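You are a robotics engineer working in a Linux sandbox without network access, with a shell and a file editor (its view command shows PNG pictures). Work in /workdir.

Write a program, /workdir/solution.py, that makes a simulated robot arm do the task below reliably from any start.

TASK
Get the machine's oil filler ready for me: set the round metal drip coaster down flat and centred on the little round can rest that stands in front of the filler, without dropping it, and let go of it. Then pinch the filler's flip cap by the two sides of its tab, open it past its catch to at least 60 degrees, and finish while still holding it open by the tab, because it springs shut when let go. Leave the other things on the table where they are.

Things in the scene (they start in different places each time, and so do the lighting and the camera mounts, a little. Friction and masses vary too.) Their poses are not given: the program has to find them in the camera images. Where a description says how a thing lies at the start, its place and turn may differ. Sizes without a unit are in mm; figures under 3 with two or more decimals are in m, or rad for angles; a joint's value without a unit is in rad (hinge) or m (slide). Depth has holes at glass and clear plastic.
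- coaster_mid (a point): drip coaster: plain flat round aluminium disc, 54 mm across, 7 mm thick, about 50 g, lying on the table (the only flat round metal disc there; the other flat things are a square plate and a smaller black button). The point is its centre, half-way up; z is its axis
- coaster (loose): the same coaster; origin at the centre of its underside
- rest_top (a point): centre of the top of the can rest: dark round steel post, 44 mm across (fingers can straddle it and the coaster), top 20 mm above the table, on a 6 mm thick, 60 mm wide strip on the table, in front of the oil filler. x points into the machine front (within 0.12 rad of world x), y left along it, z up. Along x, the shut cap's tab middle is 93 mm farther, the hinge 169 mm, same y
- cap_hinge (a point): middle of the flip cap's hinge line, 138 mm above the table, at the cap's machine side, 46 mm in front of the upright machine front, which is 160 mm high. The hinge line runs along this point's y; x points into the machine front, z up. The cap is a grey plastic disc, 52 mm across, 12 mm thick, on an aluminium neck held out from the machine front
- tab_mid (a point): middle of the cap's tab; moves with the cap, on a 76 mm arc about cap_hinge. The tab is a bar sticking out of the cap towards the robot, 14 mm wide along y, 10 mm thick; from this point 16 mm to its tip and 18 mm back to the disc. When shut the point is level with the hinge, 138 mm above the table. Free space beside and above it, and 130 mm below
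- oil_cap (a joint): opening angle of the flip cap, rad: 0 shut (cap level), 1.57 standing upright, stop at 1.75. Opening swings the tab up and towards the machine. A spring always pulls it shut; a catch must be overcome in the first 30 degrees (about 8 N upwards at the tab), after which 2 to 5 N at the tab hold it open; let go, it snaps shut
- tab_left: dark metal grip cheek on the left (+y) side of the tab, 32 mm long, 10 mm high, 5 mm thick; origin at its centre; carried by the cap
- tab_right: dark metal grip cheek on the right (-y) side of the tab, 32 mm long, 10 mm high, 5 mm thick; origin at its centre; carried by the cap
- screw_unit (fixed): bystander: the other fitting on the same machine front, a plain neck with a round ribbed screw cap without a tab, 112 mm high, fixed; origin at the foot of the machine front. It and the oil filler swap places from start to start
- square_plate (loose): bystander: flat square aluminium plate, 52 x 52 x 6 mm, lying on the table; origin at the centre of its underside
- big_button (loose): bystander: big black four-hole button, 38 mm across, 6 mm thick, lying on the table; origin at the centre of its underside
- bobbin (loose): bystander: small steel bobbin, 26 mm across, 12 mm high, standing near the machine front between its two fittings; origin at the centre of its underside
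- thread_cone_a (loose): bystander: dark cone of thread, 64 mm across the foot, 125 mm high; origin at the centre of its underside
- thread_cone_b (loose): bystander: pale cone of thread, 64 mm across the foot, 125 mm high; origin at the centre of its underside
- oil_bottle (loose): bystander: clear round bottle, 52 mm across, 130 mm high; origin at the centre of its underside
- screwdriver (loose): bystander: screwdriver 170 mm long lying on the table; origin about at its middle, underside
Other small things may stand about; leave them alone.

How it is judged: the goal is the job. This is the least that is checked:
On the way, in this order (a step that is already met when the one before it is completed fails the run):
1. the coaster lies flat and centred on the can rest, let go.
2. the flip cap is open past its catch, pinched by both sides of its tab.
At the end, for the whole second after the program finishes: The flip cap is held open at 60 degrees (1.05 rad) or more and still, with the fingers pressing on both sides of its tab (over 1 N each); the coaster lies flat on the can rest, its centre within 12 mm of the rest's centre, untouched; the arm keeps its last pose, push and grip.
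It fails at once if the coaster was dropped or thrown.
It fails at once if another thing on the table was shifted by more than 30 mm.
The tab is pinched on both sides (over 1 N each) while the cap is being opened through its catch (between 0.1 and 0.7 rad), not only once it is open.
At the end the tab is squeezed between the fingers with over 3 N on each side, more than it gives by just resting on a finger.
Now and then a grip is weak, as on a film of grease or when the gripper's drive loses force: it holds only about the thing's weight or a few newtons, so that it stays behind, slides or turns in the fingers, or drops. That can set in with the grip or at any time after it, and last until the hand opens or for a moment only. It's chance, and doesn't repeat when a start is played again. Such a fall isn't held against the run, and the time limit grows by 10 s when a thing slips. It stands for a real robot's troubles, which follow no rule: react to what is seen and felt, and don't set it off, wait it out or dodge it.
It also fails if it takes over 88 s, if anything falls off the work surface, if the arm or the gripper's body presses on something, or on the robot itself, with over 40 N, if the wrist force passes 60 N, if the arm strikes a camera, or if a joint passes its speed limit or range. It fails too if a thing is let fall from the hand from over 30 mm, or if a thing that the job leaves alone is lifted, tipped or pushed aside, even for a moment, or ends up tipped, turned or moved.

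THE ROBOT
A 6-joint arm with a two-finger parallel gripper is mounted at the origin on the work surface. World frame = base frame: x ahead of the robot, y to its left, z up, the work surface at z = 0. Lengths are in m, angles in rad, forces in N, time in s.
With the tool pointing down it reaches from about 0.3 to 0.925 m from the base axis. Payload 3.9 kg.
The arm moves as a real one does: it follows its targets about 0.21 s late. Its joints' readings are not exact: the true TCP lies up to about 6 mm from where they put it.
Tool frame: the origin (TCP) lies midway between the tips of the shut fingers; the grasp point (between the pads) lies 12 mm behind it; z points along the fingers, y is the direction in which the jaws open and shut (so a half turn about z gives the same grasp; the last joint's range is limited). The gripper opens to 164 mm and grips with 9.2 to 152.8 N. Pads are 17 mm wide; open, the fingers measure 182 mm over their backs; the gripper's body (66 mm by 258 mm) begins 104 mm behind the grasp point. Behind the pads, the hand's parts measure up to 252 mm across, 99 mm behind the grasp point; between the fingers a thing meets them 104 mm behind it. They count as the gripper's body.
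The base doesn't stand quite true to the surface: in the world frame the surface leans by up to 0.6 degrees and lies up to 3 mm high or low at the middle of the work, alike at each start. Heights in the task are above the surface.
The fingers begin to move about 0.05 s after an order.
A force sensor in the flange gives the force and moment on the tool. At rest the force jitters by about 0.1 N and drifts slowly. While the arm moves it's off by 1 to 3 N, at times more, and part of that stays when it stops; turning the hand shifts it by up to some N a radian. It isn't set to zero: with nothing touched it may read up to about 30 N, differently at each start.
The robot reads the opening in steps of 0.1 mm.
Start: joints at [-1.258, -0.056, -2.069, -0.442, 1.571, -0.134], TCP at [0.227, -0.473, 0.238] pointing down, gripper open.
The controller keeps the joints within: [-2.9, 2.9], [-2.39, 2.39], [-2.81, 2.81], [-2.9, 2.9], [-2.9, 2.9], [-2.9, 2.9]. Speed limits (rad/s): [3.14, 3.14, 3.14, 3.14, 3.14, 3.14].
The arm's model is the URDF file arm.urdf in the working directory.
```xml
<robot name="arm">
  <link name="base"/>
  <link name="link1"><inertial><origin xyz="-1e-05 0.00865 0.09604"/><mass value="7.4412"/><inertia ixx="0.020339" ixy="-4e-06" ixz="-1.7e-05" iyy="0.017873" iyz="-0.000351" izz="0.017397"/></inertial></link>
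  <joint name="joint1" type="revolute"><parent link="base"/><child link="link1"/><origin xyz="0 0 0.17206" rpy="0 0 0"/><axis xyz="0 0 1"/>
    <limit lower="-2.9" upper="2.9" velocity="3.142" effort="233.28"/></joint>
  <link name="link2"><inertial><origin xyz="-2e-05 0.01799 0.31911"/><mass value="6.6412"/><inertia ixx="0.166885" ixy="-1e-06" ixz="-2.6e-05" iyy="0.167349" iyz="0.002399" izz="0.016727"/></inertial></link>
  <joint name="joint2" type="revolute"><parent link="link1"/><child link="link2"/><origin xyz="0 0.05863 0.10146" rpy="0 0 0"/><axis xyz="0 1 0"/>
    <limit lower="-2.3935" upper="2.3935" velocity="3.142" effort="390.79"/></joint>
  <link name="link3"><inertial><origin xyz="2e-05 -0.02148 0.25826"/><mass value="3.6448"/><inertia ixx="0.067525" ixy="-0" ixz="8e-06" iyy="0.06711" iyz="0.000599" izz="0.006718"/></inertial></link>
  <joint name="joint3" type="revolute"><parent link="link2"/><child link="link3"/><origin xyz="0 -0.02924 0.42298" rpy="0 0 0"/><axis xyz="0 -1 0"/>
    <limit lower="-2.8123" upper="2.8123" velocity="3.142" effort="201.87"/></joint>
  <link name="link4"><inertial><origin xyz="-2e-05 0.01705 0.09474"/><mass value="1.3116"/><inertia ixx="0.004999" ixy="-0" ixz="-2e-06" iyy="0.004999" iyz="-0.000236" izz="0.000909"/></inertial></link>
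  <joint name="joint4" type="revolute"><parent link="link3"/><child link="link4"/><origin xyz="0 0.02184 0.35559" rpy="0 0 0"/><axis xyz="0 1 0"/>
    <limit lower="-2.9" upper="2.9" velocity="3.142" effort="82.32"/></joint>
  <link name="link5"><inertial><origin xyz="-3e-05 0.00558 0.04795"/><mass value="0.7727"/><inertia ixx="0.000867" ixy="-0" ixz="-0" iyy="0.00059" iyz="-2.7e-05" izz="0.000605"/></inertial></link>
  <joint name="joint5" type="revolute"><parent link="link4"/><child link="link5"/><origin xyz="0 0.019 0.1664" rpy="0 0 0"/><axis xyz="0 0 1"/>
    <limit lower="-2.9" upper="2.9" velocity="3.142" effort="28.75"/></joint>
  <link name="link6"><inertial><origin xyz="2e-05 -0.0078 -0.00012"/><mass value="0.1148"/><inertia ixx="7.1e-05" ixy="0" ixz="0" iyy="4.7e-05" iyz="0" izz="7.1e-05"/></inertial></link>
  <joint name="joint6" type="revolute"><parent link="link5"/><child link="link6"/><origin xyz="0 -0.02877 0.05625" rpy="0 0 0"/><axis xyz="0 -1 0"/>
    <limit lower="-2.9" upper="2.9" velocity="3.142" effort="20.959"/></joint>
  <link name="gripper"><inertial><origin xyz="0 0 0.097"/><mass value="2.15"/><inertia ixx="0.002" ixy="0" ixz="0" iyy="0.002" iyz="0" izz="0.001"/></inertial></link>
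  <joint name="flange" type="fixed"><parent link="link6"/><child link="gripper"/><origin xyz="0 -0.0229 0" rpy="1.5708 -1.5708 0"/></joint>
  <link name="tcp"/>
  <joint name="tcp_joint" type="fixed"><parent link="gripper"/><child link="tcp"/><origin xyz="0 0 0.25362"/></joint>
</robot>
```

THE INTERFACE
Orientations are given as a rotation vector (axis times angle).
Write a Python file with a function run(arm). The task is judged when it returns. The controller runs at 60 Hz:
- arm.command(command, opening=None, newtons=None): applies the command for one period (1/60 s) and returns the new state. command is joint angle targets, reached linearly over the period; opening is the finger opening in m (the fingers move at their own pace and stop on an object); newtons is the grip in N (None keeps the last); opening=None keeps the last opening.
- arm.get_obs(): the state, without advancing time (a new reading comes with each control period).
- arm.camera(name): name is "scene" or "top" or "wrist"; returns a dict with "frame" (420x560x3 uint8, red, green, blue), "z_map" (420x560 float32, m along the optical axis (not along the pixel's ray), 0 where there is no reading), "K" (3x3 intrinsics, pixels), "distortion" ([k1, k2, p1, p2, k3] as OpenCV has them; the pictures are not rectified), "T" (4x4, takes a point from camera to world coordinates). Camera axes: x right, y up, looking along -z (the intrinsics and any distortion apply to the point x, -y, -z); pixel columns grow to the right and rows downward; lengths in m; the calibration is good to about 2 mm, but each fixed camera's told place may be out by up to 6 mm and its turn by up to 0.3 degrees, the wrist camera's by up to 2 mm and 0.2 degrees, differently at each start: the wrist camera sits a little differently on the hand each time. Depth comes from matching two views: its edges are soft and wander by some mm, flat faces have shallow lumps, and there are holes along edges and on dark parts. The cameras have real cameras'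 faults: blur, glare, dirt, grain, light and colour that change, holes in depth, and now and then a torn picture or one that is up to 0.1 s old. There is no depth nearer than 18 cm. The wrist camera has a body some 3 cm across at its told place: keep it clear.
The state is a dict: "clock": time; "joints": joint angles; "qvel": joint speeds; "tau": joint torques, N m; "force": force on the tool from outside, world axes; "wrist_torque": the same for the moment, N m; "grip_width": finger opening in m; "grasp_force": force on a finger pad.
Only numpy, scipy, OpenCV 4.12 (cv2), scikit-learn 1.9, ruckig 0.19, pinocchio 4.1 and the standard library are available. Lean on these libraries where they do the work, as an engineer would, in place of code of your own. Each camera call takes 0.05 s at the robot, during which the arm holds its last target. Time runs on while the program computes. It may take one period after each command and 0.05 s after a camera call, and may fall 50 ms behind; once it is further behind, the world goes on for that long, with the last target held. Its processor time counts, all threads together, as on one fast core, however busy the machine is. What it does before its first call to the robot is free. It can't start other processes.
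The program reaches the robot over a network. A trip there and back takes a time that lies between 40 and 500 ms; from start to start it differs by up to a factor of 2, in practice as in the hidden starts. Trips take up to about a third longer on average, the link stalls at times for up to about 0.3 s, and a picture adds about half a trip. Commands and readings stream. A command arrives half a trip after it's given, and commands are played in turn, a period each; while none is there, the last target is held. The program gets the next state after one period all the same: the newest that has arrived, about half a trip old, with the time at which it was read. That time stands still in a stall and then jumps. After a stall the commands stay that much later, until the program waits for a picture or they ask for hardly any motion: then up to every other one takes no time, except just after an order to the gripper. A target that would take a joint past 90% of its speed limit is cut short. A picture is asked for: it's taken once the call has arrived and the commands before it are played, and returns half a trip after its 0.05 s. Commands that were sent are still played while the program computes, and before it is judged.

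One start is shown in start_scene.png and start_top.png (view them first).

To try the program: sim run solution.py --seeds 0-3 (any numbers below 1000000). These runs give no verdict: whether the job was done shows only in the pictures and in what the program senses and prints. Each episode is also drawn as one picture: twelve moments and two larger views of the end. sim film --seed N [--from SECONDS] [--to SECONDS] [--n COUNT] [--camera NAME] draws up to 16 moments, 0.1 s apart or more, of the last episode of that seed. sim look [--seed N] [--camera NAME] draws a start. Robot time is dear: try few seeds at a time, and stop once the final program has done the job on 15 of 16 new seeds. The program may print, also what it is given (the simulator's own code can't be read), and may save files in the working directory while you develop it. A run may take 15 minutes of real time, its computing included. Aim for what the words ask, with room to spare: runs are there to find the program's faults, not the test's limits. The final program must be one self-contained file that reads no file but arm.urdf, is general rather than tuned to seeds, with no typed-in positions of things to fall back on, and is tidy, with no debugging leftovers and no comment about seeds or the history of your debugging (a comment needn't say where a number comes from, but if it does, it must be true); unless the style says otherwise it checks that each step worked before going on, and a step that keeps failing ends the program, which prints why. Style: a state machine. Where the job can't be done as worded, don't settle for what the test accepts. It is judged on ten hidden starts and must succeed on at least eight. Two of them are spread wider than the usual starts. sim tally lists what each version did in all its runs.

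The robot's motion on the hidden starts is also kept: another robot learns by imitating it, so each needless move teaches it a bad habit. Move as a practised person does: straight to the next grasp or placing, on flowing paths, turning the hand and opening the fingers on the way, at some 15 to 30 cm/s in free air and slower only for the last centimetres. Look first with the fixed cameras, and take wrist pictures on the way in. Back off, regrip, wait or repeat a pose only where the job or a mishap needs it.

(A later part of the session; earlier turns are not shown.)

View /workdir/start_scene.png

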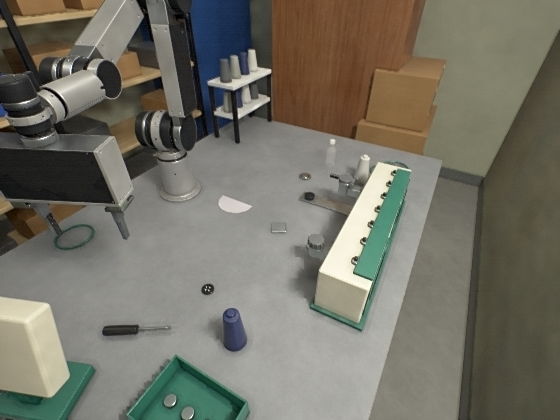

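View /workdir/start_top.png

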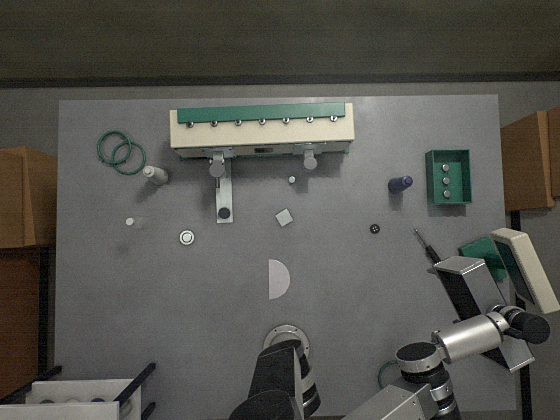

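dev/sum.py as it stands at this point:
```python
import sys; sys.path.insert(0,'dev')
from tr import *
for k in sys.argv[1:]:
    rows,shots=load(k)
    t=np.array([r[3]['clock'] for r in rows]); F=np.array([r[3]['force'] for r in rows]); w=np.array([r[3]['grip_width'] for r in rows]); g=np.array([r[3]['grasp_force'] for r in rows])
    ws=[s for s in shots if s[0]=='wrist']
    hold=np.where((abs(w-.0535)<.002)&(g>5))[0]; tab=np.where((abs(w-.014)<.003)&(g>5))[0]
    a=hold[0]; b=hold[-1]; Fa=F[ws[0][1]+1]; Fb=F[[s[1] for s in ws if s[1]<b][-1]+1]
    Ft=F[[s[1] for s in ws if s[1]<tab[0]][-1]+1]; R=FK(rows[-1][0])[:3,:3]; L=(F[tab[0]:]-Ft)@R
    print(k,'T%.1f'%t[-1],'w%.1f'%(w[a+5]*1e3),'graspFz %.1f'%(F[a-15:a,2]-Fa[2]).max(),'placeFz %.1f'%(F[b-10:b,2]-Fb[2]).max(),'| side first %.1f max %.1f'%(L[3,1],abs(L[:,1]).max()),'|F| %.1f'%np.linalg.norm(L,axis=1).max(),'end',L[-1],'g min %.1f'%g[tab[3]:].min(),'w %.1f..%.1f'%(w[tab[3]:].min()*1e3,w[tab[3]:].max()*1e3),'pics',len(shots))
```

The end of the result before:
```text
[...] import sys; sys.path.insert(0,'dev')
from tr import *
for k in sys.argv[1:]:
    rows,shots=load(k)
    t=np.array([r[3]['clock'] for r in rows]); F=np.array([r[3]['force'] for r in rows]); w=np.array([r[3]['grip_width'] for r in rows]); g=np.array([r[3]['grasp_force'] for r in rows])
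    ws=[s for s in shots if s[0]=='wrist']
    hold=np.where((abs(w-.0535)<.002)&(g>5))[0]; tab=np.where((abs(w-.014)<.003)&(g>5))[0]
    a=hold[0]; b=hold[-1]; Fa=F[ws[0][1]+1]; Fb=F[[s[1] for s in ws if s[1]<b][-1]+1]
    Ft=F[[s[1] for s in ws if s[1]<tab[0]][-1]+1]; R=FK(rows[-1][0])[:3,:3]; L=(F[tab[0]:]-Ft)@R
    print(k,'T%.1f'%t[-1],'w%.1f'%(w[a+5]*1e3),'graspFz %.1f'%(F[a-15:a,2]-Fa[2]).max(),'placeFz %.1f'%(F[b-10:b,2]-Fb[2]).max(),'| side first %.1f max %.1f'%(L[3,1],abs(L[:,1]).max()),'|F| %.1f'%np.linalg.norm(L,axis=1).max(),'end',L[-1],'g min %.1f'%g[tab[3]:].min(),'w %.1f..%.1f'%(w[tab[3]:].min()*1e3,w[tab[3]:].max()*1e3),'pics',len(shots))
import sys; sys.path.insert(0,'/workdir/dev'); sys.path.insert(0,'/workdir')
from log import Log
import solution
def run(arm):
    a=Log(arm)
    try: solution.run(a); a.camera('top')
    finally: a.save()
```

```bash
cd /workdir && cat dev/tr.py; python dev/tr.py 21 3.5 9.5 3 | head -150; sed -n 300,548p solution.py
```

```bash
cd /workdir && python dev/sum.py 8 9 10 11 12 13 14 15 16 17 18 19 20 2>&1 | cut -c1-150
```

```text
import sys,time,glob; sys.path.insert(0,'dev'); sys.path.insert(0,'.')
from u import hm,pickle
from solution import *
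np.set_printoptions(precision=1,suppress=True,linewidth=170,floatmode='fixed')
m=pin.buildModelFromUrdf('arm.urdf'); d=m.createData(); f=m.getFrameId('tcp')
def FK(q): pin.framesForwardKinematics(m,d,q); return d.oMf[f].homogeneous.copy()
def fk(q): return FK(q)[:3,3]
def load(k): return pickle.load(open(glob.glob('data/run%03d_*'%int(k))[0],'rb'))
if __name__=='__main__':
    rows,shots=load(sys.argv[1]); a,b,st=float(sys.argv[2]),float(sys.argv[3]),int(sys.argv[4])
    c0=pickle.load(open('data/cap0_5916.pkl','rb')); X=np.linalg.inv(FK(c0['obs']['joints']))@c0['wrist'][0]['T']
    out=[]; F0={0:rows[0][3]['force']}
    for n,k,o,c in shots:
        if n!='wrist': continue
        p=(c['T']@np.linalg.inv(X))[:3,3]; F0[k]=o['force']
        print('shot',k,o['clock'],'cap-cmd',(p-fk(rows[k-1][0]))*1e3,'cap-state',(p-fk(o['joints']))*1e3)
        v=View(c); P=v.height[...,None].repeat(3,-1)
        out.append(np.hstack([c['frame'][:,:,::-1],hm(P,-.005,.07),hm(P,0.1,.24)])[:270])
    cv2.imwrite('pics/a.png',np.vstack(out))
    f0=F0[0]
    for i,(q,op,n,o) in enumerate(rows):
        if i in F0 and not (op==0 and o['grip_width']<.03): f0=F0[i]
        if a<=o['clock']<=b and i%st==0: print(i,'%.2f'%o['clock'],fk(q)*1e3,(fk(o['joints'])-fk(q))*1e3,'F',o['force']-f0,op,'%.1f %.1f'%(o['grip_width']*1e3,o['grasp_force']))
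shot 117 2.7917 cap-cmd [-0.1 -0.3  0.4] cap-state [-0.1 -0.2  0.3]
shot 402 7.95 cap-cmd [-0.1 -0.6 -0.0] cap-state [-0.1 -0.4 -0.0]
shot 587 11.3917 cap-cmd [-0.5  0.1 -1.0] cap-state [-0.2  0.1 -0.6]
shot 836 15.9 cap-cmd [-0.3  0.7  1.0] cap-state [-0.2  0.0 -0.1]
156 3.51 [ 336.5 -378.5   16.1] [-18.7   3.5  50.9] F [0.1 0.5 1.0] 0.076 76.0 0.0
159 3.56 [ 336.5 -378.5   12.9] [-13.7   2.3  50.1] F [-0.3  0.7  1.1] 0.076 76.0 0.0
162 3.61 [ 336.5 -378.5   10.7] [-9.6  1.4 47.0] F [0.8 0.9 0.4] 0.076 76.0 0.0
165 3.66 [ 336.5 -378.5    8.6] [-6.5  0.9 42.8] F [0.5 1.4 0.5] 0.076 76.0 0.0
168 3.71 [ 336.5 -378.5    6.6] [-4.2  0.4 38.2] F [ 0.6  1.5 -0.4] 0.076 76.0 0.0
171 3.76 [ 336.5 -378.5    4.6] [-2.3 -0.4 33.8] F [ 1.1  0.6 -1.0] 0.076 76.0 0.0
174 3.81 [ 336.5 -378.5    2.7] [-1.2 -0.8 29.7] F [ 0.9  0.2 -0.4] 0.076 76.0 0.0
177 3.86 [ 336.5 -378.5    0.9] [-0.5 -0.8 25.8] F [ 0.5  0.8 -0.9] 0.076 76.0 0.0
180 3.89 [ 336.5 -378.5    0.0] [-0.2 -0.8 23.4] F [ 0.0  1.0 -1.0] 0.076 76.0 0.0
183 3.96 [ 336.5 -378.5   -0.2] [ 0.2 -0.8 18.2] F [ 0.5  0.6 -1.1] 0.076 76.0 0.0
186 4.01 [ 336.5 -378.5   -0.2] [ 0.3 -0.7 14.8] F [ 0.4  0.7 -1.0] 0.076 76.0 0.0
189 4.06 [ 336.5 -378.5   -0.2] [ 0.3 -0.6 11.9] F [ 0.2  0.9 -0.3] 0.076 76.0 0.0
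192 4.11 [ 336.5 -378.5   -0.2] [ 0.3 -0.5  9.3] F [-0.1  1.1  0.0] 0.076 76.0 0.0
195 4.16 [ 336.5 -378.5   -0.2] [ 0.3 -0.4  6.9] F [0.4 1.5 0.0] 0.076 76.0 0.0
198 4.21 [ 336.5 -378.5   -0.2] [ 0.2 -0.3  5.0] F [-0.2  0.7 -0.3] 0.0 76.0 0.0
201 4.26 [ 336.5 -378.5   -0.2] [ 0.2 -0.2  3.5] F [ 0.2  1.1 -0.3] 0.0 76.0 0.0
204 4.29 [ 336.5 -378.5   -0.2] [ 0.1 -0.2  2.7] F [ 0.2  1.0 -0.5] 0.0 76.0 0.0
207 4.36 [ 336.5 -378.5   -0.2] [ 0.2 -0.2  1.8] F [-6.1 11.6 18.6] 0.0 76.0 9.4
210 4.41 [ 336.5 -378.5   -0.2] [ 0.2 -0.3  1.7] F [-9.2 17.5 28.4] 0.0 75.9 14.3
213 4.45 [ 336.5 -378.5   -0.2] [ 0.2 -0.6  1.7] F [-7.6  8.4 21.4] 0.0 75.3 10.4
216 4.50 [ 336.5 -378.5   -0.2] [ 0.1 -1.3  1.7] F [-0.5 -5.8  6.4] 0.0 70.9 3.3
219 4.54 [ 336.5 -378.5   -0.2] [ 0.1 -1.5  1.7] F [-0.2 -5.5  7.0] 0.0 65.7 3.6
222 4.61 [ 336.5 -378.5   -0.2] [ 0.2 -1.7  1.6] F [ 0.4 -5.1  7.2] 0.0 56.3 4.1
225 4.66 [ 336.5 -378.5   -0.2] [ 0.2 -1.8  1.6] F [-1.7 -4.2 10.0] 0.0 53.4 16.3
228 4.71 [ 336.5 -378.5   -0.2] [ 0.2 -1.8  1.6] F [-2.4 -2.5 11.6] 0.0 53.4 17.1
231 4.76 [ 336.5 -378.5    0.1] [ 0.2 -1.8  1.3] F [-3.0 -2.1 12.3] 0.0 53.4 17.5
234 4.81 [ 336.5 -378.5    1.1] [ 0.2 -1.8  0.3] F [-3.0 -1.7 13.2] 0.0 53.4 17.7
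237 4.84 [ 336.5 -378.4    3.7] [ 0.2 -2.0 -2.2] F [-3.3 -1.5 13.2] 0.0 53.4 17.8
240 4.90 [ 336.6 -377.9    7.9] [ 0.1 -2.5 -6.5] F [-3.5 -1.3 13.7] 0.0 53.4 17.9
243 4.96 [ 336.7 -376.5   13.7] [ -0.0  -3.8 -12.3] F [-3.6 -1.2 13.8] 0.0 53.4 18.0
246 5.01 [ 337.0 -373.6   20.9] [ -0.3  -6.7 -19.5] F [-3.5 -0.8 13.8] 0.0 53.4 18.0
249 5.05 [ 337.6 -368.4   28.8] [ -0.9 -11.9 -27.4] F [-3.6 -1.3 13.8] 0.0 53.4 18.0
252 5.10 [ 338.4 -360.3   36.6] [ -1.8 -19.9 -35.1] F [ 0.5 -5.1  4.3] 0.0 53.4 15.1
255 5.16 [ 339.6 -349.6   43.4] [ -3.1 -29.7 -41.7] F [-0.1 -0.1 -0.8] 0.0 53.3 15.0
258 5.21 [ 340.9 -337.1   48.7] [ -4.7 -41.0 -46.2] F [-0.1  0.8 -2.3] 0.0 53.3 15.0
261 5.26 [ 342.3 -323.8   52.7] [ -6.3 -53.5 -47.7] F [-0.0  0.3 -2.7] 0.0 53.3 15.0
264 5.31 [ 343.7 -310.1   55.6] [ -7.4 -66.3 -46.4] F [-0.1 -0.4 -1.9] 0.0 53.3 15.0
267 5.34 [ 345.2 -296.4   57.6] [ -8.6 -79.1 -44.9] F [ 0.0 -0.4 -2.4] 0.0 53.3 15.0
270 5.40 [ 346.7 -282.5   58.9] [ -9.3 -89.5 -39.3] F [ 0.2 -0.6 -1.3] 0.0 53.3 15.0
273 5.44 [ 348.1 -268.6   59.7] [-10.2 -99.3 -34.7] F [ 0.2 -0.8 -0.3] 0.0 53.3 15.0
276 5.51 [ 349.6 -254.7   60.0] [ -10.3 -104.0  -26.6] F [ 0.5 -1.0 -1.7] 0.0 53.3 15.0
279 5.56 [ 351.1 -240.8   60.0] [ -10.6 -108.9  -20.7] F [-0.8 -0.6 -0.0] 0.0 53.3 15.0
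282 5.61 [ 352.6 -226.8   60.0] [ -10.7 -112.4  -15.6] F [-0.5 -0.5 -0.6] 0.0 53.3 15.0
285 5.65 [ 354.0 -212.9   60.0] [ -11.0 -116.7  -12.0] F [ 0.0 -0.0 -0.0] 0.0 53.3 15.0
288 5.71 [ 355.5 -199.0   60.0] [ -10.8 -116.4   -7.9] F [ 0.3  0.2 -0.1] 0.0 53.3 15.0
291 5.76 [ 357.0 -185.1   60.0] [ -10.8 -117.4   -5.3] F [-0.2 -0.1  0.0] 0.0 53.3 15.0
294 5.81 [ 358.5 -171.1   60.0] [ -10.7 -118.1   -3.4] F [ 0.8 -0.4 -0.3] 0.0 53.3 15.0
297 5.85 [ 359.9 -157.2   60.0] [ -11.0 -120.7   -2.3] F [ 0.3  0.2 -1.3] 0.0 53.3 15.0
300 5.91 [ 361.4 -143.3   60.0] [ -11.0 -118.4   -1.5] F [ 0.9  0.7 -0.6] 0.0 53.3 15.0
303 5.96 [ 362.9 -129.4   60.0] [ -11.0 -118.5   -1.0] F [-0.8  0.4 -1.1] 0.0 53.3 15.0
306 6.01 [ 364.4 -115.5   60.0] [ -11.0 -118.6   -0.6] F [-0.7  1.4  0.1] 0.0 53.3 15.0
309 6.06 [ 365.8 -101.5   60.0] [ -10.9 -118.7   -0.4] F [-0.1  2.3 -1.8] 0.0 53.3 15.0
312 6.11 [367.3 -87.6  60.0] [ -10.9 -118.8   -0.2] F [ 0.5  1.5 -1.2] 0.0 53.3 15.0
315 6.16 [368.8 -73.7  60.0] [ -10.9 -118.8   -0.1] F [ 0.5  1.4 -0.8] 0.0 53.3 15.0
318 6.21 [370.2 -59.8  60.0] [ -10.9 -118.8   -0.1] F [-0.4  1.3 -0.8] 0.0 53.3 15.0
321 6.24 [371.7 -45.8  60.0] [ -11.4 -123.5   -0.1] F [-0.3  1.5 -0.7] 0.0 53.3 15.0
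324 6.31 [373.2 -31.9  60.0] [ -10.8 -118.9   -0.0] F [-0.5  0.5 -0.8] 0.0 53.3 15.0
327 6.36 [374.7 -18.0  60.0] [ -10.8 -118.9   -0.0] F [ 1.2  0.9 -0.6] 0.0 53.3 15.0
330 6.41 [376.1  -4.1  60.0] [ -10.8 -119.0   -0.0] F [ 0.2 -0.1 -1.3] 0.0 53.3 15.0
333 6.46 [377.6   9.8  60.0] [ -10.8 -119.0   -0.1] F [ 0.0 -0.4 -2.0] 0.0 53.3 15.0
336 6.51 [379.1  23.8  60.0] [ -10.8 -119.0   -0.1] F [ 0.6 -0.8 -1.1] 0.0 53.3 15.0
339 6.56 [380.6  37.7  60.0] [ -10.8 -119.1   -0.1] F [ 0.1  0.6 -1.7] 0.0 53.3 15.0
342 6.61 [382.0  51.6  60.0] [ -10.8 -119.2   -0.1] F [ 0.2  1.1 -0.8] 0.0 53.3 15.0
345 6.66 [383.5  65.5  60.0] [ -10.8 -119.2   -0.1] F [ 0.0  0.0 -1.1] 0.0 53.3 15.0
348 6.70 [385.0  79.2  60.0] [ -11.0 -121.4   -0.1] F [ 0.4 -0.1 -1.3] 0.0 53.3 15.0
351 6.76 [386.3  92.1  60.0] [ -10.9 -118.0   -0.1] F [ 1.1  0.6 -1.3] 0.0 53.3 15.0
354 6.81 [387.5 103.5  60.0] [ -11.2 -115.5   -0.2] F [-0.2  0.6 -1.7] 0.0 53.3 15.0
357 6.86 [388.6 113.3  60.0] [ -10.8 -111.4   -0.2] F [-0.7  0.5 -1.7] 0.0 53.3 15.0
360 6.91 [389.4 121.2  60.0] [ -10.0 -105.6   -0.0] F [-1.4  0.6 -0.7] 0.0 53.3 15.0
363 6.96 [390.1 127.5  60.0] [ -9.1 -98.0   0.1] F [-1.5  1.4 -1.2] 0.0 53.3 15.0
366 7.01 [390.5 132.0  60.0] [ -8.1 -88.8   0.1] F [-1.1  1.2 -1.2] 0.0 53.3 15.0
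369 7.06 [390.8 134.7  60.0] [ -7.0 -78.0   0.1] F [-0.0  1.2 -1.5] 0.0 53.3 15.0
372 7.10 [391.0 136.0  60.0] [ -6.0 -68.4   0.1] F [ 1.4  1.4 -1.5] 0.0 53.3 15.0
375 7.16 [391.0 136.3  60.0] [ -4.7 -54.4   0.1] F [ 0.2  1.9 -1.6] 0.0 53.3 15.0
378 7.20 [391.0 136.3  60.0] [ -3.9 -45.1   0.1] F [ 0.5  1.0 -1.0] 0.0 53.3 15.0
381 7.25 [391.0 136.3  60.0] [ -3.0 -35.0   0.1] F [ 0.5  1.3 -1.5] 0.0 53.3 15.0
384 7.31 [391.0 136.3  60.0] [ -2.2 -25.1   0.1] F [ 0.5  2.0 -2.0] 0.0 53.3 15.0
387 7.35 [391.0 136.3  60.0] [ -1.8 -19.2   0.1] F [ 0.6  2.3 -1.4] 0.0 53.3 15.0
390 7.41 [391.0 136.3  60.0] [ -1.3 -12.8   0.1] F [-0.3  2.0 -1.3] 0.0 53.3 15.0
393 7.46 [391.0 136.3  60.0] [-1.0 -8.8  0.1] F [-0.0  1.4 -1.5] 0.0 53.3 15.0
396 7.51 [391.0 136.3  60.0] [-0.7 -6.0  0.1] F [-0.2  1.2 -1.0] 0.0 53.3 15.0
399 7.56 [391.0 136.3  60.0] [-0.5 -4.1  0.1] F [ 0.0  0.8 -1.2] 0.0 53.3 15.0
402 7.97 [391.0 136.3  60.0] [-0.1 -0.2 -0.0] F [ 0.0  0.0 -0.3] 0.0 53.3 15.0
405 8.02 [391.2 136.4  59.9] [-0.2 -0.2  0.0] F [ 0.1 -0.2 -0.0] 0.0 53.3 15.0
408 8.06 [392.1 136.9  59.7] [-1.2 -0.7  0.3] F [ 0.2 -0.1 -0.0] 0.0 53.3 15.0
411 8.12 [394.3 138.1  59.1] [-3.3 -1.9  0.9] F [ 0.2 -0.2 -0.1] 0.0 53.4 11.1
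414 8.17 [397.9 140.1  58.2] [-6.9 -3.8  1.8] F [ 0.2 -0.3  0.2] 0.0 53.7 4.4
417 8.22 [403.0 142.9  56.7] [-12.0  -6.6   3.3] F [-0.2 -0.2 -0.1] 0.0 53.0 15.1
420 8.27 [409.5 146.4  54.8] [-18.5 -10.1   5.2] F [-0.2 -0.4 -0.2] 0.0 53.0 15.0
423 8.32 [416.7 150.4  52.4] [-25.6 -14.0   7.5] F [-0.3 -0.1  0.3] 0.0 53.0 15.0
426 8.33 [424.2 154.5  49.6] [-33.0 -18.0  10.3] F [-0.2 -0.1  0.3] 0.0 53.0 15.0
429 8.41 [431.2 158.4  46.3] [-39.2 -21.3  13.2] F [-0.3 -0.4  0.7] 0.0 53.0 15.0
432 8.47 [437.1 161.6  42.2] [-43.3 -23.5  16.7] F [-0.9 -0.5  0.2] 0.0 53.0 15.0
435 8.52 [438.8 162.5  36.5] [-42.4 -23.1  21.8] F [0.0 0.1 0.5] 0.0 53.0 15.0
438 8.56 [438.8 162.5  31.8] [-39.8 -21.8  25.9] F [-1.2 -0.3  0.4] 0.0 53.0 15.0
441 8.62 [438.8 162.5  28.7] [-35.5 -19.5  27.9] F [-0.5 -0.2  1.1] 0.0 53.0 15.0
444 8.67 [438.8 162.5  26.4] [-30.9 -17.0  28.8] F [-0.4 -0.0  1.3] 0.0 53.0 15.0
447 8.72 [438.8 162.5  24.4] [-25.4 -14.1  29.0] F [-0.1 -0.5  0.6] 0.0 53.0 15.0
450 8.77 [438.8 162.5  22.4] [-19.6 -10.9  28.7] F [0.0 0.1 0.2] 0.0 53.0 15.0
453 8.82 [438.8 162.5  20.4] [-14.0  -8.0  27.8] F [0.7 0.8 1.2] 0.0 53.0 15.0
456 8.87 [438.8 162.5  18.7] [-9.6 -5.6 26.0] F [0.5 1.1 0.8] 0.0 53.0 15.0
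459 8.91 [438.8 162.5  17.8] [-6.9 -4.1 23.6] F [ 0.6  1.0 -0.1] 0.0 53.0 15.0
462 8.97 [438.8 162.5  17.6] [-4.4 -2.6 19.3] F [1.1 0.5 0.2] 0.0 53.0 15.0
465 9.01 [438.8 162.5  17.6] [-3.1 -1.8 16.5] F [ 0.4  0.6 -0.2] 0.0 53.0 15.0
468 9.07 [438.8 162.5  17.6] [-1.9 -1.1 12.9] F [0.3 0.9 0.5] 0.0 53.0 15.0
471 9.12 [438.8 162.5  17.6] [-1.3 -0.7 10.2] F [-0.7  0.4  0.1] 0.0 53.0 15.0
474 9.17 [438.8 162.5  17.6] [-0.6 -0.4  7.9] F [-0.2  0.3 -0.6] 0.0 53.0 15.0
477 9.22 [438.8 162.5  17.6] [-0.0 -0.2  5.9] F [ 0.2  0.2 -0.1] 0.0 53.0 15.0
480 9.27 [438.8 162.5  17.6] [ 0.5 -0.0  4.4] F [-0.3  0.2 -0.7] 0.0 53.0 15.0
483 9.32 [438.8 162.5  17.6] [1.0 0.1 3.4] F [-3.5 -0.6 14.6] 0.0 53.0 15.0
486 9.37 [438.8 162.5  17.6] [2.0 0.4 3.3] F [-3.4 -0.2 19.1] 0.076 53.0 15.0
489 9.42 [438.8 162.5  17.6] [2.6 0.5 3.3] F [-4.9 -0.4 24.8] 0.076 53.0 15.0
492 9.47 [438.8 162.5  17.6] [3.1 0.6 3.2] F [-5.1 -0.5 28.2] 0.076 53.0 15.1
    """The cap's opening angle from the points of its top face, or None if it is not seen."""
    p = view.xyz[view.xyz[..., 2] > hinge[2] + CAP_THICKNESS / 4] - hinge
    x, y = (p[:, :2] @ axes(yaw).T).T
    radius = np.hypot(x, p[:, 2])
    on_cap = (abs(y) < 0.015) & (radius > 0.02) & (radius < 0.05) & (x < 0.02)
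    if on_cap.sum() < 50:
        return None
    angles = np.arctan2(p[on_cap, 2], -x[on_cap]) - np.arcsin(CAP_THICKNESS / 2 / radius[on_cap])
    return float(np.median(angles))


# ---------------------------------------------------------------------------- moving

def curve(*poses):
    """Poses along a smooth curve from the first pose to the last, drawn towards the others."""
    degree = min(2, len(poses) - 1)
    knots = np.r_[[0] * degree, np.linspace(0, 1, len(poses) - degree + 1), [1] * degree]
    return BSpline(knots, np.array(poses), degree)(np.linspace(0, 1, 241))


def lifted(pose, by):
    return pose + [0, 0, by, 0, 0]


def raised(pose, z):
    return lifted(pose, max(z - pose[2], 0))


def clearance(poses, obstacles):
    """For each pose, the gap between the obstacles and the open fingers or the hand's body."""
    x, y, z, yaw, lean = np.atleast_2d(poses).T[..., None]
    dx, dy, dz = obstacles[:, 0] - x, obstacles[:, 1] - y, obstacles[:, 2] - z
    ahead, left = dx * np.cos(yaw) + dy * np.sin(yaw), dy * np.cos(yaw) - dx * np.sin(yaw)
    ahead, up = ahead * np.cos(lean) - dz * np.sin(lean), ahead * np.sin(lean) + dz * np.cos(lean)
    boxes = [((0.012, COASTER_OPENING / 2 + 0.012), 0), (BODY_HALF, BODY_ABOVE_TCP)]
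    gaps = [np.maximum(np.maximum(abs(ahead) - half[0], abs(left) - half[1]), bottom - up)
            for half, bottom in boxes]
    return np.min(gaps, axis=(0, 2), initial=np.inf)


def bowed(path):
    """The path bent outwards, towards an arc round the base, as far as keeps it in easy reach."""
    xy = path[:, :2]
    radius = np.linalg.norm(xy, axis=1)
    lack = min(EASY_REACH, radius[0], radius[-1]) - radius
    if lack.max() < 0.002:
        return path
    progress = np.linalg.norm(xy - xy[0], axis=1) / np.linalg.norm(xy[-1] - xy[0])
    to_arc = radius[0] + progress * (radius[-1] - radius[0]) - radius
    share = (lack / np.maximum(to_arc, 0.002)).max()
    return np.c_[xy * (1 + share * to_arc / radius)[:, None], path[:, 2:]]


def route(start, goal, obstacles, drop=0.0):
    """The lowest smooth path that keeps clear of the obstacles, ending `drop` straight down."""
    ends = np.array([start, goal])
    room_at_ends = clearance(ends, obstacles) - 0.002
    options = []
    for z in np.arange(CARRY_HEIGHT, 0.31, 0.04):
        up, over = raised(start, z), raised(goal, z)
        middle = (up + over) / 2
        via = [up] if start[2] < z - 0.01 else []
        via += [middle, over] if goal[2] < z - 0.02 else [middle]
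        via += [lifted(goal, drop)] if drop else []
        path = bowed(curve(start, *via, goal))
        from_ends = np.linalg.norm(path[::6, None, :2] - ends[:, :2], axis=-1)
        wanted = np.minimum(CLEARANCE, (room_at_ends + 0.2 * from_ends).min(axis=1))
        shortfall = (wanted - clearance(path[::6], obstacles)).max()
        if shortfall <= 0:
            return path
        options.append((shortfall + 0.02 * z, path))
    return min(options, key=lambda option: option[0])[1]


class Robot:
    """Streams TCP poses to the arm and keeps its latest state."""

    def __init__(self, arm):
        self.arm = arm
        self.model = pin.buildModelFromUrdf("arm.urdf")
        self.data = self.model.createData()
        self.tcp = self.model.getFrameId("tcp")
        self.state = arm.get_obs()
        self.joints = np.array(self.state["joints"])
        self.pose = self.actual_pose()
        self.opening = self.grip = None

    def _forward(self, joints):
        pin.framesForwardKinematics(self.model, self.data, joints)
        return self.data.oMf[self.tcp]

    def actual_pose(self):
        tcp = self._forward(self.state["joints"])
        _, lean, yaw = pin.rpy.matrixToRpy(tcp.rotation)
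        return np.r_[tcp.translation, yaw, lean]

    def solve(self, pose):
        """The joint angles for a pose, starting from the present ones; None if out of reach."""
        rotation = pin.rpy.rpyToMatrix(np.pi, pose[4], pose[3])
        joints = self.joints
        for _ in range(40):
            tcp = self._forward(joints)
            error = np.r_[pose[:3] - tcp.translation, pin.log3(rotation @ tcp.rotation.T)]
            if np.linalg.norm(error) < 1e-6:
                return joints if (abs(joints) < self.model.upperPositionLimit - 0.02).all() else None
            jacobian = pin.computeFrameJacobian(self.model, self.data, joints, self.tcp,
                                                pin.LOCAL_WORLD_ALIGNED)
            step = np.linalg.solve(jacobian, error)
            joints = joints + step / max(1, abs(step).max() / 0.2)
        return None

    def reaches_easily(self, pose):
        joints = self.solve(pose)
        return joints is not None and abs(joints[2]) < MAX_ELBOW

    def send(self, pose):
        """Command one period, aiming at `pose`."""
        joints = self.solve(pose)
        if joints is None:
            raise StepFailed(f"pose {pose.round(3)} is out of reach", None)
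        self.joints, self.pose = joints, pose
        self.state = self.arm.command(joints, self.opening, self.grip)

    def follow(self, path, speed=SPEED, creep=0.0, stop_if=None, shift=None):
        """Follow a path, its last `creep` metres slowly; False if `stop_if` cut it short.

        `shift` gives, each period, an offset to add to the path.
        """
        steps = np.linalg.norm(np.diff(path, axis=0) * [1, 1, 1, TURN_ARM, 2 * TURN_ARM], axis=1)
        along = np.r_[0, np.cumsum(steps)]
        if along[-1] < 1e-4:
            return True
        legs = [(along[-1], 0, CREEP_SPEED if creep else speed)]
        if creep and along[-1] > creep + 0.01:
            legs.insert(0, (along[-1] - creep, CREEP_SPEED, speed))
        timing, now, out = ruckig.Ruckig(1, DT), ruckig.InputParameter(1), ruckig.OutputParameter(1)
        now.max_acceleration, now.max_jerk = [ACCELERATION], [JERK]
        for end, end_speed, top_speed in legs:
            now.target_position, now.target_velocity, now.max_velocity = [end], [end_speed], [top_speed]
            result, stopped = ruckig.Result.Working, False
            while result == ruckig.Result.Working:
                if stop_if and not stopped and stop_if():
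                    stopped = True
                    now.control_interface, now.target_velocity = ruckig.ControlInterface.Velocity, [0]
                result = timing.update(now, out)
                out.pass_to_input(now)
                pose = np.array([np.interp(out.new_position[0], along, column) for column in path.T])
                self.send(pose + shift() if shift else pose)
            if stopped:
                return False
        return True

    def wait(self, until, at_least=0.0, at_most=2.0):
        """Hold the target until the condition is met; False if it is not met in time."""
        for period in range(round(at_most / DT)):
            if period * DT >= at_least and until():
                return True
            self.send(self.pose)
        return False

    def within(self, distance):
        return np.linalg.norm(self.actual_pose()[:3] - self.pose[:3]) < distance

    def picture(self, camera):
        """A view from a camera, taken once the lagging arm has about caught up."""
        if camera == "wrist":
            self.wait(lambda: self.within(0.012), at_least=0.4)
        view = View(self.arm.camera(camera))
        self.state = self.arm.get_obs()
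        return view

    def close(self, newtons):
        """Shut the fingers, once the arm has about arrived, and wait until they have stopped."""
        self.wait(lambda: self.within(0.008), at_least=0.2)
        self.opening, self.grip = 0.0, newtons
        widths = {}

        def stopped():
            widths[self.state["clock"]] = self.state["grip_width"]
            first, *later = widths.values()
            return len(later) >= 3 and np.ptp(later[-3:]) < 3e-4 and later[-1] < first - 0.003

        self.wait(stopped)
        self.wait(self.firm, at_most=0.2)

    def release(self, opening):
        """Open the fingers and wait until they are seen to be well on their way."""
        width = self.state["grip_width"]
        self.opening = opening
        if not self.wait(lambda: self.state["grip_width"] > min(width + 0.004, opening - 0.002)):
            raise StepFailed("the fingers do not open", None)

    def firm(self):
        return self.state["grasp_force"] > 0.4 * self.grip


# ---------------------------------------------------------------------------- the job

class Job:
    """The state machine: each state is a method that returns the next state."""

    def __init__(self, arm):
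        self.robot = Robot(arm)
        self.home = self.robot.pose
        self.rest = self.yaw = self.hinge = self.obstacles = None
        self.candidates = []         # those the hand has not yet been to
        self.grasp_pose = None
        self.depth_trim = 0.0        # what failed grips have taught about the grasp's z
        self.last_place = None       # where the hand last had the coaster, or reached for it
        self.free_force = None       # what the force sensor reads with nothing touched
        self.yielded = np.zeros(2)   # how far the hand has given way: leftwards, outwards

    def run(self):
        state, failures = self.survey, Counter()
        while state:
            try:
                state = state()
            except StepFailed as failure:
                failures[state.__name__] += 1
                if not failure.resume or failures[state.__name__] >= MAX_TRIES:
                    print(f"Giving up in {state.__name__}: {failure}.")
                    return
                print(f"In {state.__name__}: {failure}; going on with {failure.resume.__name__}.")
                state = failure.resume

    def look(self, measure):
        """A wrist view and what `measure` finds in it, with a second try if that is None."""
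        for _ in range(2):
            view = self.robot.picture("wrist")
            found = measure(view)
            if found is not None:
                break
        return view, found

    def tare(self):
        self.free_force = np.array(self.robot.state["force"])

    def load(self):
        """The force on the hand from what it touches."""
        return self.robot.state["force"] - self.free_force

    # -- the coaster

    def obstacles_around(self, xy):
        """The obstacles, less the low points that belong to a coaster lying at `xy`."""
        far = np.linalg.norm(self.obstacles[:, :2] - xy, axis=1) > COASTER_RADIUS + 0.012
        return self.obstacles[far | (self.obstacles[:, 2] > 0.04)]

    def roomy_pose(self, xy, z, obstacles, preferred_yaw):
```

```text
8 T23.5 w52.9 graspFz 0.5 placeFz 10.6 | side first 3.2 max 9.0 |F| 23.5 end [-5.7  0.4  0.7] g min 20.0 w 13.9..13.9 pics 7
9 T19.8 w53.2 graspFz 1.2 placeFz 7.1 | side first 2.9 max 8.4 |F| 23.4 end [-5.8  0.1 -0.3] g min 20.0 w 13.9..13.9 pics 6
10 T22.2 w53.3 graspFz 0.0 placeFz 5.0 | side first 1.9 max 7.0 |F| 24.2 end [-5.7 -0.9 -0.4] g min 20.0 w 13.9..13.9 pics 7
11 T16.1 w53.1 graspFz 0.4 placeFz 1.1 | side first 4.9 max 13.2 |F| 23.1 end [-5.9 -1.0  0.5] g min 20.0 w 13.9..13.9 pics 6
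12 T16.5 w53.2 graspFz 1.5 placeFz 9.0 | side first 3.8 max 7.3 |F| 26.3 end [-5.6 -1.2 -0.1] g min 20.0 w 13.9..13.9 pics 6
13 T18.3 w53.3 graspFz 0.4 placeFz 8.9 | side first 0.8 max 3.3 |F| 15.2 end [-4.9 -1.7  0.3] g min 20.0 w 13.9..13.9 pics 6
14 T16.8 w53.1 graspFz 0.3 placeFz 8.3 | side first 1.5 max 4.8 |F| 21.4 end [-5.1  0.8 -0.1] g min 20.0 w 13.9..13.9 pics 6
15 T28.4 w52.9 graspFz 0.6 placeFz 7.4 | side first 4.9 max 12.0 |F| 17.3 end [-5.0  2.0  0.5] g min 20.0 w 13.9..13.9 pics 6
16 T17.9 w53.0 graspFz 0.5 placeFz 8.7 | side first 4.4 max 10.0 |F| 16.0 end [-4.8  2.2  1.9] g min 20.0 w 13.9..13.9 pics 6
17 T15.9 w53.2 graspFz 1.0 placeFz 2.3 | side first 0.7 max 4.3 |F| 17.3 end [-5.9 -1.5 -1.0] g min 20.0 w 13.9..13.9 pics 6
18 T28.4 w51.2 graspFz 0.5 placeFz 6.9 | side first 3.4 max 7.5 |F| 15.4 end [-5.4  1.0  0.2] g min 20.0 w 13.9..13.9 pics 8
19 T28.5 w52.8 graspFz 0.4 placeFz 6.0 | side first 2.2 max 5.0 |F| 15.2 end [-4.8  0.4  0.1] g min 20.0 w 13.9..13.9 pics 8
20 T34.9 w52.9 graspFz 1.0 placeFz 7.4 | side first 2.5 max 9.3 |F| 23.3 end [-5.0  1.3  0.4] g min 20.0 w 13.9..13.9 pics 9
```

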